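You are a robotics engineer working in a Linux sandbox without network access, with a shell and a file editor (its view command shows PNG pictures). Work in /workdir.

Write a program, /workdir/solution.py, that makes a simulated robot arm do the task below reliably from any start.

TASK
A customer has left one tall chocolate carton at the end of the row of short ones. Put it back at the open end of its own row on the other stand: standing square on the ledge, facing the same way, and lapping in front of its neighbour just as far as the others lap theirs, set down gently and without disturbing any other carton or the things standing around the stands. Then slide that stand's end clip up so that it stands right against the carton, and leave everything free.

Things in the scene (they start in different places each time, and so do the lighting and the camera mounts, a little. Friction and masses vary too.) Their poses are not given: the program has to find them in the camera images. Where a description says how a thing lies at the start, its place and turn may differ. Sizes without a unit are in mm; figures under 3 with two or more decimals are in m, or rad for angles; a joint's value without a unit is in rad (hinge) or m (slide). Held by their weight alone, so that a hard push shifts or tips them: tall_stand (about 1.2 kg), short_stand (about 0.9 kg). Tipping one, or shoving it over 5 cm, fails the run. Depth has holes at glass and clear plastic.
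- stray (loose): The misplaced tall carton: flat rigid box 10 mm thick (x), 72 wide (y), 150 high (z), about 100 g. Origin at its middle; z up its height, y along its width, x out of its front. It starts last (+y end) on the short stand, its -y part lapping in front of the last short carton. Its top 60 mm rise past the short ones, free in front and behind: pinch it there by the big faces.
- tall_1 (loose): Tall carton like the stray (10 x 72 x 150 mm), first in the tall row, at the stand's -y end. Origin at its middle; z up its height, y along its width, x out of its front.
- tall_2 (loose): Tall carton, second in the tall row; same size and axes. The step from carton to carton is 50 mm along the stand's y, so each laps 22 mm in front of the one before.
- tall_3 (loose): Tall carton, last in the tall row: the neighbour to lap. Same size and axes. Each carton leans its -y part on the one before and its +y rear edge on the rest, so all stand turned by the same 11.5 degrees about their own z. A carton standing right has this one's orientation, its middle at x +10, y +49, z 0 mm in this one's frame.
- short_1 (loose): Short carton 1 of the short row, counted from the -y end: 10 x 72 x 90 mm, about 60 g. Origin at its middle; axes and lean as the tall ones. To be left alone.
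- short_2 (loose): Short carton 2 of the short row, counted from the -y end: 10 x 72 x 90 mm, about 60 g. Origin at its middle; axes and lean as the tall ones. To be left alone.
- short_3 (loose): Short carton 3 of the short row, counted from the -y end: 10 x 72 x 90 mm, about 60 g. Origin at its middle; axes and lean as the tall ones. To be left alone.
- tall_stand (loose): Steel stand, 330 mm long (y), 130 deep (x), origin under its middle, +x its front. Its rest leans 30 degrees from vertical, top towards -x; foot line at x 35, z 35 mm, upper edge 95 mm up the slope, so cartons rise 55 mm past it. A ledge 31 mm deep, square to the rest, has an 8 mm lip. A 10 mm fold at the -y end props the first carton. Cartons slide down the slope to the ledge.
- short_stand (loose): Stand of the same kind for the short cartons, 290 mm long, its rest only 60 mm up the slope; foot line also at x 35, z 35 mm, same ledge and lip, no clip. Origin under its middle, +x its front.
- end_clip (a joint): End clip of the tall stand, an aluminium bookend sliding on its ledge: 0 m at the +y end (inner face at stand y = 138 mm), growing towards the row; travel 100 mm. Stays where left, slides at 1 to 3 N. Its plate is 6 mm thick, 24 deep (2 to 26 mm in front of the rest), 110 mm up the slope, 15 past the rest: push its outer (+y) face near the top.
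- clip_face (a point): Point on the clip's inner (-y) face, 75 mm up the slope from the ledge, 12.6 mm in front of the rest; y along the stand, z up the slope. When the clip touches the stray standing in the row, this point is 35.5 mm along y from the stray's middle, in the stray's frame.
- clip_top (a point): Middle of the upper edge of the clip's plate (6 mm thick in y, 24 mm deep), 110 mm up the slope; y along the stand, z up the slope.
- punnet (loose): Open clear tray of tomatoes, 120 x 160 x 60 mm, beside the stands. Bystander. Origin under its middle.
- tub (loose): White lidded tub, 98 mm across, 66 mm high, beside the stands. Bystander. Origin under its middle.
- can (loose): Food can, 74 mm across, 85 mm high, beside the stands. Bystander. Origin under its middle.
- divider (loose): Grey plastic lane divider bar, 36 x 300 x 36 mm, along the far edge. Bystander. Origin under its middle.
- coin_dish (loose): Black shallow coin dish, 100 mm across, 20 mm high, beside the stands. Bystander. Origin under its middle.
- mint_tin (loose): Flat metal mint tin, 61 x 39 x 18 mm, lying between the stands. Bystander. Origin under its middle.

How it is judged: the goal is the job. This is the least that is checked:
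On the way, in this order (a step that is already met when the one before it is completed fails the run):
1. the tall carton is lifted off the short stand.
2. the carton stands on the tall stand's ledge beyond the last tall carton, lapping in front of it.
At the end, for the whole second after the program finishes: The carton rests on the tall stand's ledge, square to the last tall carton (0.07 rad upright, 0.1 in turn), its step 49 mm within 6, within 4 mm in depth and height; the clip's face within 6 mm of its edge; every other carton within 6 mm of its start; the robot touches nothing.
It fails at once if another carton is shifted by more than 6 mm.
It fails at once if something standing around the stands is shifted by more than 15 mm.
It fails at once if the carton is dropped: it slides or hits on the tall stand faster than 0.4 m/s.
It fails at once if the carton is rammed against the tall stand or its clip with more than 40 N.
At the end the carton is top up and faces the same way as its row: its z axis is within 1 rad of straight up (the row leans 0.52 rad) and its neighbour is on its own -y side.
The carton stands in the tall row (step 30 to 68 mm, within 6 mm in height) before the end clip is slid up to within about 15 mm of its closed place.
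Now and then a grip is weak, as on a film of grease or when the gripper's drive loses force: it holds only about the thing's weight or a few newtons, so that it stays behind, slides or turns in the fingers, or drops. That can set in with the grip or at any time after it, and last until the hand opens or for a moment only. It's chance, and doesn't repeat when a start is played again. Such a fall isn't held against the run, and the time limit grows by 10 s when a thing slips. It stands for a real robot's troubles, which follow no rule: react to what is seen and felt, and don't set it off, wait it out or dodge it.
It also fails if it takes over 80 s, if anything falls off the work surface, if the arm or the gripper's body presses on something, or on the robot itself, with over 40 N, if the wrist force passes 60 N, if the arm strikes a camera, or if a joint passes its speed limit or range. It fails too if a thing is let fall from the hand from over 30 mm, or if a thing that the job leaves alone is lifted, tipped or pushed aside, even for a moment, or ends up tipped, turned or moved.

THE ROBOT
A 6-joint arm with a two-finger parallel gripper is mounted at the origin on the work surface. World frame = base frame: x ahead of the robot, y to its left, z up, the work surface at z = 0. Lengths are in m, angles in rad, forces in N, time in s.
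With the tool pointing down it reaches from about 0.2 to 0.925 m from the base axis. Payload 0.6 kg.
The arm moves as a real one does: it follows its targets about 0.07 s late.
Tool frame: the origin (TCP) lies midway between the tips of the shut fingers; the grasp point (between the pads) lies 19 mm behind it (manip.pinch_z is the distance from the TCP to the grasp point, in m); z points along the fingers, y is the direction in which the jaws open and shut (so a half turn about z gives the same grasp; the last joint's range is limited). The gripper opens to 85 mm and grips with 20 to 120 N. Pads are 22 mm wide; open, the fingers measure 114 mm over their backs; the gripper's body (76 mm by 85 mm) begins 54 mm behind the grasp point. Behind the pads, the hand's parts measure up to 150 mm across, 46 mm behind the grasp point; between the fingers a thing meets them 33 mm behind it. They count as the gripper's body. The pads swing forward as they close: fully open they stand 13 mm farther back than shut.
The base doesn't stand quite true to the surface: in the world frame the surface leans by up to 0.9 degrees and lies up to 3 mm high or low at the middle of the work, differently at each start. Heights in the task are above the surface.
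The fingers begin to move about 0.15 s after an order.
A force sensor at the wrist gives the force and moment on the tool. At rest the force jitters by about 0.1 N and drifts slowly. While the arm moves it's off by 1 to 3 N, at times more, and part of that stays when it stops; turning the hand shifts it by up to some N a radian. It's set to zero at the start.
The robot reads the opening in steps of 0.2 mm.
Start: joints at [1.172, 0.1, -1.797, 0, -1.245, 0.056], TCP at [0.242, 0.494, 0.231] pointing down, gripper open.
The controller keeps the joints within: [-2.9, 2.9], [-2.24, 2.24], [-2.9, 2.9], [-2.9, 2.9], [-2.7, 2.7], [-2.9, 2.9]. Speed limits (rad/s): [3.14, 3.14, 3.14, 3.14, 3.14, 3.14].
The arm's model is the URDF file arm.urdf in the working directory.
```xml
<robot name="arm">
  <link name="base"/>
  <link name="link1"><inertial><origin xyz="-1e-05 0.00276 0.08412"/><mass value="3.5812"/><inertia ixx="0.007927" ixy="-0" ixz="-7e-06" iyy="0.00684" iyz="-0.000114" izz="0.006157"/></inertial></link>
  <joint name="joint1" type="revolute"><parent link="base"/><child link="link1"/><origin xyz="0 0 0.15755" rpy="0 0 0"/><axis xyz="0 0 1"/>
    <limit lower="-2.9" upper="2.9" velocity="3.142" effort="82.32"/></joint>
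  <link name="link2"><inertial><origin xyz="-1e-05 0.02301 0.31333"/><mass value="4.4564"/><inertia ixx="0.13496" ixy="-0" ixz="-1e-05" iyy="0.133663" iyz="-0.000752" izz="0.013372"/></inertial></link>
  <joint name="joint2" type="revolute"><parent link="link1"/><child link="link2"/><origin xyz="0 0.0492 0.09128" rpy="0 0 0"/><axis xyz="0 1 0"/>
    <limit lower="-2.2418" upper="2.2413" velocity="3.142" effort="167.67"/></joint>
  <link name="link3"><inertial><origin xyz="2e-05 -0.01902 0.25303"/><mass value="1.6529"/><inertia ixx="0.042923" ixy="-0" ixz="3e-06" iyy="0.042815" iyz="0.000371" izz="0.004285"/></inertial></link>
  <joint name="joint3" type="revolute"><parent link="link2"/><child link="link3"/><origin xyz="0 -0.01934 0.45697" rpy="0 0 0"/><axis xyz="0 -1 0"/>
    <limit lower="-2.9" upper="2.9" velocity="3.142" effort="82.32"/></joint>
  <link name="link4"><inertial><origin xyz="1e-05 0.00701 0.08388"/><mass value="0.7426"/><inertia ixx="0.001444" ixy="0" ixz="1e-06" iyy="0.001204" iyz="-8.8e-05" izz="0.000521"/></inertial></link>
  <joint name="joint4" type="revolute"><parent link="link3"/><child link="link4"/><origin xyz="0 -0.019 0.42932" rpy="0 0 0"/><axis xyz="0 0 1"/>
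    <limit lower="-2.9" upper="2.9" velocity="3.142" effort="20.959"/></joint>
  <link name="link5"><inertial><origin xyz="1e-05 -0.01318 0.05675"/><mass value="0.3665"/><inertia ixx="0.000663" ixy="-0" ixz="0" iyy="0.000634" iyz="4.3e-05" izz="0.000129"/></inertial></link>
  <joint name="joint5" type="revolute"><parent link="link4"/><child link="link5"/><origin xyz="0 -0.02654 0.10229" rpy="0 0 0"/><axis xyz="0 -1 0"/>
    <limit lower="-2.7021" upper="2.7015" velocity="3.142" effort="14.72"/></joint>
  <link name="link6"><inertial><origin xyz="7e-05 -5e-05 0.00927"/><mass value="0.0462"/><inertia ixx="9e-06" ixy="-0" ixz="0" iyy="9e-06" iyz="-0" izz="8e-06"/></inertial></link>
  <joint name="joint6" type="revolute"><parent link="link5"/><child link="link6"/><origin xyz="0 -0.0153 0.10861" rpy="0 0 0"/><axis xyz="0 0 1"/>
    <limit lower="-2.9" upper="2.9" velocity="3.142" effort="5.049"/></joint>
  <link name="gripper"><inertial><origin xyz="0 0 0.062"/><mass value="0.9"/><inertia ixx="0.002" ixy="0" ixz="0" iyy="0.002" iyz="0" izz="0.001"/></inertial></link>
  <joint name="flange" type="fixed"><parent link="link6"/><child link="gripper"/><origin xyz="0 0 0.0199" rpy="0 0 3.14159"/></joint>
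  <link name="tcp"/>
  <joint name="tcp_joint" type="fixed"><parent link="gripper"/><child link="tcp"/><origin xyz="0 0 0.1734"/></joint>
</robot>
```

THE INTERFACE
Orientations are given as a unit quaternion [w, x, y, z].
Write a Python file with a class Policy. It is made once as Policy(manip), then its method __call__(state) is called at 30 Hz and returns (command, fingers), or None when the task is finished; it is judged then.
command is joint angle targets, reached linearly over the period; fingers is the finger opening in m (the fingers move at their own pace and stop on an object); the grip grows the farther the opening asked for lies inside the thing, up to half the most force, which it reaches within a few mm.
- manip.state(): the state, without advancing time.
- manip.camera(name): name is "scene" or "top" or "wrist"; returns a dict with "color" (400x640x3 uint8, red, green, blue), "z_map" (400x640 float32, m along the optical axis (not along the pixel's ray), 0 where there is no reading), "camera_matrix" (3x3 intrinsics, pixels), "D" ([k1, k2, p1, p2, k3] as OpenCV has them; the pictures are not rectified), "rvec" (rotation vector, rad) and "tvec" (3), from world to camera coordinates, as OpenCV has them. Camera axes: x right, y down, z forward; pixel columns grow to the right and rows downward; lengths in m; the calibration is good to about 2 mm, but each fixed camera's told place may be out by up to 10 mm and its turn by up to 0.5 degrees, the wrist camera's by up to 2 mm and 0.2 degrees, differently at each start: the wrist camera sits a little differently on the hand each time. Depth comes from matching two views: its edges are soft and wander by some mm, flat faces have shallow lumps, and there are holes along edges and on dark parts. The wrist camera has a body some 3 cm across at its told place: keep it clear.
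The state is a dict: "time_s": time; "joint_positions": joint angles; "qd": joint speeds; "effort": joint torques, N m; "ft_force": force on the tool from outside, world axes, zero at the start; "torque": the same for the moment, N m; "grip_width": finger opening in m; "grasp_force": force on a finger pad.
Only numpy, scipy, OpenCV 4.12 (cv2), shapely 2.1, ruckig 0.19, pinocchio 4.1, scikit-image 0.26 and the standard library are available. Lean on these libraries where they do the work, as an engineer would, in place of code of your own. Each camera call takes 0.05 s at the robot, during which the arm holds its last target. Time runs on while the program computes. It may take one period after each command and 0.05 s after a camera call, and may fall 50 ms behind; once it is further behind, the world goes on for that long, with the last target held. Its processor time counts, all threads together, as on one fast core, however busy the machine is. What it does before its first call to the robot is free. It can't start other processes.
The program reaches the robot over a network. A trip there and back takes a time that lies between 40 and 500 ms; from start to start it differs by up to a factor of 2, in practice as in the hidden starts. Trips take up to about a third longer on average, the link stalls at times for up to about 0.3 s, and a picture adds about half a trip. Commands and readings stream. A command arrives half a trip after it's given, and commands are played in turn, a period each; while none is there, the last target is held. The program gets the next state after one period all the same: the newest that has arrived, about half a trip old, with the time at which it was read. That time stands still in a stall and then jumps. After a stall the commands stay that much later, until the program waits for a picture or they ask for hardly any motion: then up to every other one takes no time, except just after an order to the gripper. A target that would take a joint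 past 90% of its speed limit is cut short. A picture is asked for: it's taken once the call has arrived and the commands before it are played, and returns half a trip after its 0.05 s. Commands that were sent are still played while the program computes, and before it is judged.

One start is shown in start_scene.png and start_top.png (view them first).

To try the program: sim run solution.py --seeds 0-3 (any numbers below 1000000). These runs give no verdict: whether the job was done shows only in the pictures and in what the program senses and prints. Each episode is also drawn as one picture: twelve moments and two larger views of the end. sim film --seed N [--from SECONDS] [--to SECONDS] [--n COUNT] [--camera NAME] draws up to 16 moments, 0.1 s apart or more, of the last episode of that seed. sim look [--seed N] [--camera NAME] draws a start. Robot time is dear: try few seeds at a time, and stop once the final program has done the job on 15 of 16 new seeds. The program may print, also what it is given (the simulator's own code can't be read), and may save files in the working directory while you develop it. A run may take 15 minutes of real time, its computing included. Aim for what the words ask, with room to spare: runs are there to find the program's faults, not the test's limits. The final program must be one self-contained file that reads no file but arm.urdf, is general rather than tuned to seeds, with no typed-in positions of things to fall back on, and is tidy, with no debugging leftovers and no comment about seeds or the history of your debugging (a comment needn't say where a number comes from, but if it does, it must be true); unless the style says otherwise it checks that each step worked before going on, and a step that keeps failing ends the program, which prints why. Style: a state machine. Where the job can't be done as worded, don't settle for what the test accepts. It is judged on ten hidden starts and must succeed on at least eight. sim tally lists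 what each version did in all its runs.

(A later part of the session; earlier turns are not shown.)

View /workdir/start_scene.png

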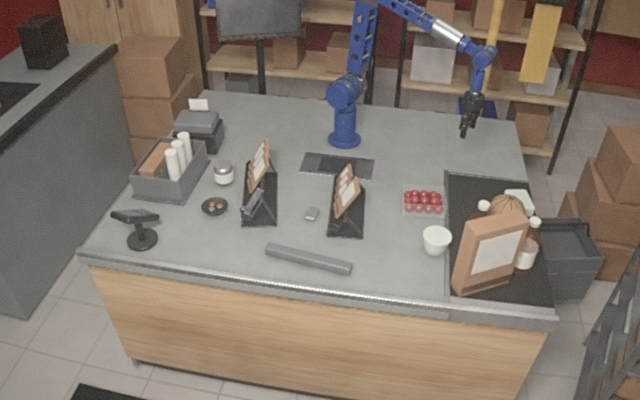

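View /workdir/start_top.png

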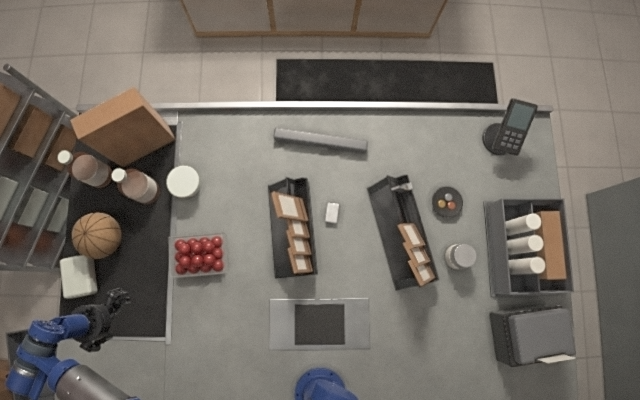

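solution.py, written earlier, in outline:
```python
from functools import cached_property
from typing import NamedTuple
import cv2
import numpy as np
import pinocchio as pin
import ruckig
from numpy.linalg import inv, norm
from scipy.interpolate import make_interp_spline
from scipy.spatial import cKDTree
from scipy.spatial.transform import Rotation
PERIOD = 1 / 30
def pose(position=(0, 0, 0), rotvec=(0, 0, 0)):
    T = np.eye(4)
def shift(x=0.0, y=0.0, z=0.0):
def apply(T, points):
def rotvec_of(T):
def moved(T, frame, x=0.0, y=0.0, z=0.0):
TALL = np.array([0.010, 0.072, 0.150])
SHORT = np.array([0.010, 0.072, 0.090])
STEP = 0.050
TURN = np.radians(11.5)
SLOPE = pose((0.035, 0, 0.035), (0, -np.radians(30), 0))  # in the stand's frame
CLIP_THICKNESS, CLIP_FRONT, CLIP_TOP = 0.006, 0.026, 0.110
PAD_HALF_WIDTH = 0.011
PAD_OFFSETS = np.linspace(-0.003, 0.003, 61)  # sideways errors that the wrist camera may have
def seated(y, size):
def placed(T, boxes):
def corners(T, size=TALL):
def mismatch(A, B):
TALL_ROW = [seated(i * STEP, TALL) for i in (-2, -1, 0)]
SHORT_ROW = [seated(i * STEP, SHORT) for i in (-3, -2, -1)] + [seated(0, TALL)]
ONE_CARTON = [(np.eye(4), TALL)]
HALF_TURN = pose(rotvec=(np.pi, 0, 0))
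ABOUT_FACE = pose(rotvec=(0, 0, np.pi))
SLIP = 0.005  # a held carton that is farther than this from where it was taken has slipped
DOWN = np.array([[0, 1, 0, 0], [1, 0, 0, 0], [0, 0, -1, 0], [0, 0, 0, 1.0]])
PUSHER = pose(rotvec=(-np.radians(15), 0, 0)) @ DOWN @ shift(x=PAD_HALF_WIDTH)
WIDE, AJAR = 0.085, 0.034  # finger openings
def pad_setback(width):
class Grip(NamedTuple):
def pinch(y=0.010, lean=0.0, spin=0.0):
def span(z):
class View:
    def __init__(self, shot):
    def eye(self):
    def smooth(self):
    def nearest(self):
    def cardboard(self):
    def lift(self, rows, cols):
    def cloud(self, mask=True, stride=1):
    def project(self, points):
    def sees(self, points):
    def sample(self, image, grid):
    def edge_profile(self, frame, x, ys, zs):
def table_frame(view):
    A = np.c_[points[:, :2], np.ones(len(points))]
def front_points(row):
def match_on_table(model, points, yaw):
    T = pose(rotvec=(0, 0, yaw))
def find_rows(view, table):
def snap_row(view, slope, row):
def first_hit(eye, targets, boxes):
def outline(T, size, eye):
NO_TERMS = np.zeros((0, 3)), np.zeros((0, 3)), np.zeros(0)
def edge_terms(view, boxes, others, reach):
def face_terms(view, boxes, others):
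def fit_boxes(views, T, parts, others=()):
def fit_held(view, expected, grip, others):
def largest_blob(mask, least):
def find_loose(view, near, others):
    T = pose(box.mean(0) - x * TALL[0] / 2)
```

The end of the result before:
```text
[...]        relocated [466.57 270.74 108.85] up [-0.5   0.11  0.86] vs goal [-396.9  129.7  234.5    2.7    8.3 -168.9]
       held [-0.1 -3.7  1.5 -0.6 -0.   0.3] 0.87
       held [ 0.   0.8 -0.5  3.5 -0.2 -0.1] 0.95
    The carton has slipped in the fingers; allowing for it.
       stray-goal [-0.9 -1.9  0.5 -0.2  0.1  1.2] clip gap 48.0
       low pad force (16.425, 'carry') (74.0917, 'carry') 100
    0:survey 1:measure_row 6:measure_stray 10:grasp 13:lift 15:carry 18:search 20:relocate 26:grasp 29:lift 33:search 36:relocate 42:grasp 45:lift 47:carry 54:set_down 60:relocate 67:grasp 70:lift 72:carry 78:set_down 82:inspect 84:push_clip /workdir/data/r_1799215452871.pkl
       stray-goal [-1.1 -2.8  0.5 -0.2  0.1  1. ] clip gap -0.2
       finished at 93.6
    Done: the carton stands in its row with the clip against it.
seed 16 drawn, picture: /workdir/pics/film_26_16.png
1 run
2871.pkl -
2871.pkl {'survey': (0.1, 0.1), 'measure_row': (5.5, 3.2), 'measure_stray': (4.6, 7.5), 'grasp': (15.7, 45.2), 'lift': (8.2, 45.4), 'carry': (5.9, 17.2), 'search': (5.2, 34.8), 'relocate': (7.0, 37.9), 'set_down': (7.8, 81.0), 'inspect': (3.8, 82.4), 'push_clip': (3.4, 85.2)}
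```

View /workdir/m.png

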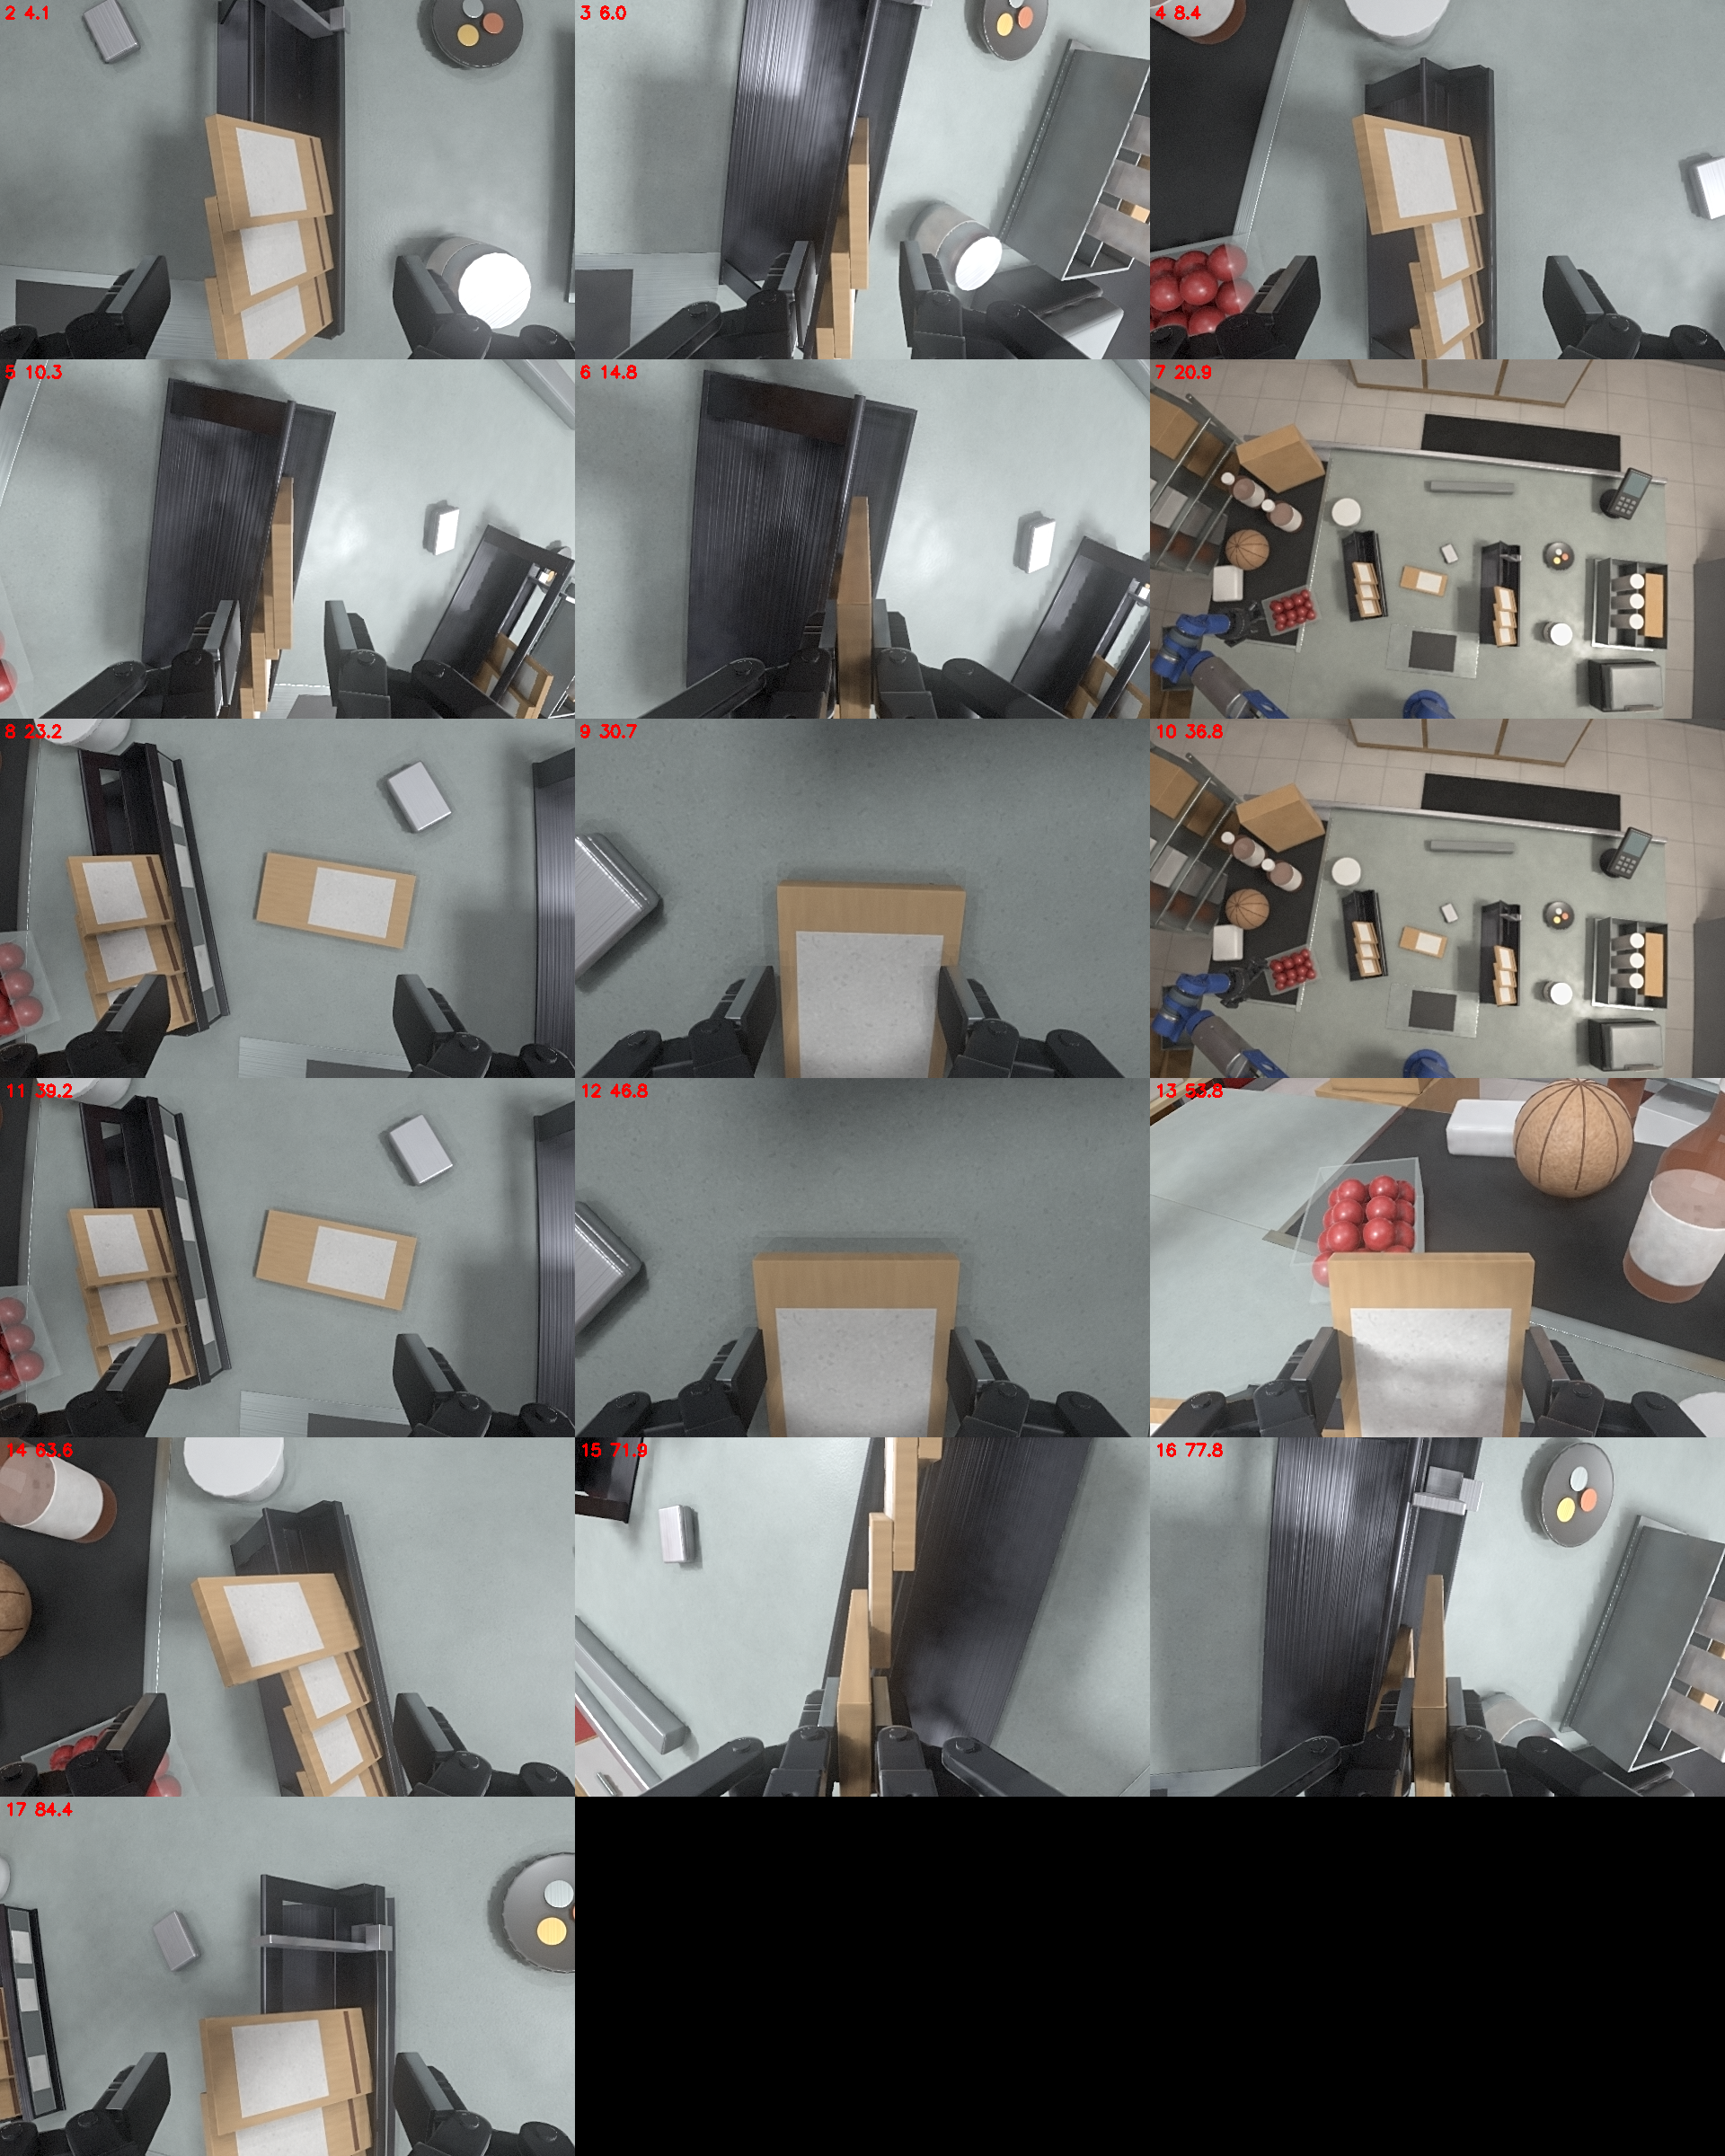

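```bash
cd /workdir; cat > dev/n.py <<'E'
import sys,pickle,glob;sys.path.insert(0,'.')
from solution import *
np.set_printoptions(precision=1,suppress=True,linewidth=170)
L=pickle.load(open(sorted(glob.glob('data/r_*'))[-1],'rb'));R=Robot()
for n,st,r in L['st'][::2]:
    t=st['time_s']
    if 28.2<t<30.2 or 44.7<t<45.8: print('%.2f'%t,n,R.forward(r[0])[:3,3]*1e3,R.forward(st['joint_positions'])[:3,3]*1e3,st['ft_force'],'w %.1f/%.1f g %.1f'%(r[1]*1e3,st['grip_width']*1e3,st['grasp_force']))
print([(round(st['time_s'],1),round(st['grasp_force'])) for n,st,r in L['st'][::8] if 70<st['time_s']<80])
E
python3 dev/n.py
```

```text
28.22 grasp [420.9  20.   -2.6] [420.6  19.9  -2.1] [-0.6  0.7 -0.6] w 85.0/85.1 g 0.0
28.27 grasp [420.9  20.   -2.6] [420.4  19.9  -3.1] [-0.7  1.8  0.4] w 85.0/85.1 g 0.0
28.31 grasp [420.9  20.   -2.6] [420.4  19.9  -3.1] [-0.7  1.6  0.5] w 78.9/85.1 g 0.0
28.38 grasp [420.9  20.   -2.6] [420.5  19.9  -3.1] [-0.5  1.4  0.4] w 76.8/85.1 g 0.0
28.46 grasp [420.9  20.   -2.6] [420.5  19.9  -3.1] [-0.8  1.3  0.3] w 74.7/85.1 g 0.0
28.51 grasp [420.9  20.   -2.6] [420.5  19.9  -3.1] [-0.6  1.3  0.5] w 72.5/85.1 g 0.0
28.61 grasp [420.9  20.   -2.6] [420.6  19.9  -2.9] [-0.6  1.3  0.2] w 70.4/85.1 g 0.0
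28.68 grasp [420.9  20.   -2.6] [420.7  19.9  -2.8] [-0.7  1.5  0.3] w 68.3/85.1 g 0.0
28.71 grasp [420.9  20.   -2.6] [420.7  19.9  -2.8] [-0.6  1.4  0.4] w 66.1/85.1 g 0.0
28.82 grasp [420.9  20.   -2.6] [420.7  19.9  -2.7] [-0.4  1.7  0.2] w 64.0/78.1 g 0.1
28.88 grasp [420.9  20.   -2.6] [420.8  19.9  -2.7] [-0.7  1.3  0.3] w 64.0/75.9 g 0.1
28.95 grasp [420.9  20.   -2.6] [420.8  19.9  -2.7] [-0.2  1.2  0.3] w 64.0/73.7 g 0.1
29.02 grasp [420.9  20.   -2.6] [420.9  19.9  -2.5] [-2.3  1.3  7.2] w 64.0/71.7 g 9.9
29.08 grasp [420.9  20.   -2.6] [421.5  19.9  -1.9] [-2.4  1.7  7.2] w 64.0/70.2 g 48.3
29.15 grasp [420.9  20.   -2.6] [421.7  20.   -1.6] [-2.   1.5  8. ] w 64.0/69.4 g 65.4
29.20 grasp [420.9  20.   -2.6] [421.7  20.   -1.6] [-2.1  1.7  8.1] w 64.0/69.4 g 65.3
29.28 lift [420.9  20.   -2.4] [421.8  20.   -1.8] [-0.5  1.9 -0.4] w 64.0/70.4 g 36.0
29.35 lift [420.9  20.   -1. ] [421.8  20.   -1.8] [-0.6  1.5 -0.4] w 64.0/71.7 g 8.0
29.41 lift [420.9  20.    0.7] [421.7  20.   -1.8] [-0.6  1.5 -0.4] w 64.0/71.7 g 5.7
29.48 lift [420.9  20.    1.4] [421.7  20.   -1.9] [-0.6  1.5 -0.4] w 64.0/71.7 g 5.7
29.55 lift [420.9  20.    1.4] [421.8  20.   -1.8] [-0.6  1.4 -0.4] w 64.0/71.7 g 5.5
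29.61 lift [420.9  20.    2.2] [421.7  20.   -1.9] [-0.6  1.5 -0.4] w 64.0/71.7 g 5.5
29.67 lift [420.9  20.1   4.9] [421.7  20.   -1.8] [-0.6  1.9 -0.9] w 64.0/71.7 g 5.5
29.73 lift [421.   20.1   8.6] [421.2  19.9  -1.1] [ 0.1  1.8 -0.5] w 64.0/71.7 g 5.1
29.79 lift [421.   20.1  11.8] [420.7  19.8   0.3] [-0.5  1.6 -0.4] w 64.0/71.7 g 4.3
29.88 lift [421.   20.1  13.2] [420.7  19.8   1.4] [-0.7  1.5 -0. ] w 64.0/71.7 g 3.6
29.93 lift [421.   20.1  13.4] [420.7  19.9   1.6] [-0.3  1.2 -0.4] w 64.0/71.7 g 4.7
29.98 lift [421.   20.1  13.4] [420.3  19.8   2.6] [ 0.5  1.3 -0.4] w 64.0/71.7 g 5.4
30.07 lift [421.   20.1  13.4] [420.4  19.9   6.9] [-0.4  1.9 -0.7] w 64.0/66.0 g 0.1
30.15 lift [421.   20.1  13.4] [421.   19.9  11.2] [-0.8  1.2 -0.2] w 64.0/64.0 g 0.0
44.87 grasp [413.5  21.1  -2.6] [413.4  21.1  -2.6] [-0.1  1.3  0.3] w 64.0/74.9 g 0.2
44.89 grasp [413.5  21.1  -2.6] [413.4  21.1  -2.6] [-0.5  1.3  0.4] w 64.0/73.9 g 0.0
44.99 grasp [413.5  21.1  -2.6] [413.4  21.1  -2.6] [-0.2  1.3  0.3] w 64.0/72.4 g 0.1
45.06 grasp [413.5  21.1  -2.6] [413.4  21.1  -2.6] [-0.1  1.1  0.3] w 64.0/72.4 g 0.1
45.15 grasp [413.5  21.1  -2.6] [413.4  21.1  -2.6] [-0.4  1.5  4.2] w 64.0/72.2 g 3.4
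45.19 grasp [413.5  21.1  -2.6] [413.6  21.1  -2.2] [-2.2  1.5 10.1] w 64.0/71.2 g 25.2
45.26 grasp [413.5  21.1  -2.6] [414.3  21.1  -1.6] [0.3 1.2 9.2] w 64.0/69.7 g 65.5
45.33 grasp [413.5  21.1  -2.6] [414.3  21.1  -1.5] [-2.1  1.5  7.8] w 64.0/69.4 g 65.3
45.38 lift [413.5  21.1  -2.3] [414.3  21.1  -1.5] [-2.1  1.6  7.7] w 64.0/69.4 g 65.3
45.48 lift [413.5  21.1  -0.9] [414.5  21.2  -1.7] [-0.3  1.5 -0.3] w 64.0/69.4 g 68.2
45.53 lift [413.5  21.2   0.8] [414.4  21.2  -1.7] [-0.5  1.2 -0.1] w 64.0/71.2 g 18.1
45.62 lift [413.5  21.2   1.4] [414.4  21.1  -1.8] [-0.5  1.2 -0.2] w 64.0/71.7 g 5.7
45.67 lift [413.5  21.2   1.5] [414.4  21.2  -1.8] [-0.3  1.3 -0.3] w 64.0/71.7 g 5.7
45.74 lift [413.5  21.2   2.3] [414.4  21.2  -1.8] [-0.4  1.3 -0.2] w 64.0/71.7 g 5.7
45.76 lift [413.5  21.2   4.9] [414.4  21.1  -1.8] [-0.4  1.4 -0.1] w 64.0/71.7 g 5.7
[(70.2, 1), (70.4, 58), (70.7, 58), (71.0, 18), (71.3, 18), (71.9, 18), (72.2, 18), (72.5, 18), (72.7, 18), (73.0, 18), (73.3, 18), (73.5, 18), (73.8, 18), (74.1, 18), (74.3, 58), (74.6, 58), (74.9, 58), (75.1, 58), (75.4, 58), (75.7, 58), (75.9, 58), (76.2, 58), (76.5, 58), (76.7, 58), (77.0, 58), (77.3, 58), (78.1, 58), (78.4, 58), (78.6, 58), (78.9, 58), (79.2, 58), (79.4, 58), (79.7, 58), (80.0, 58)]
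```

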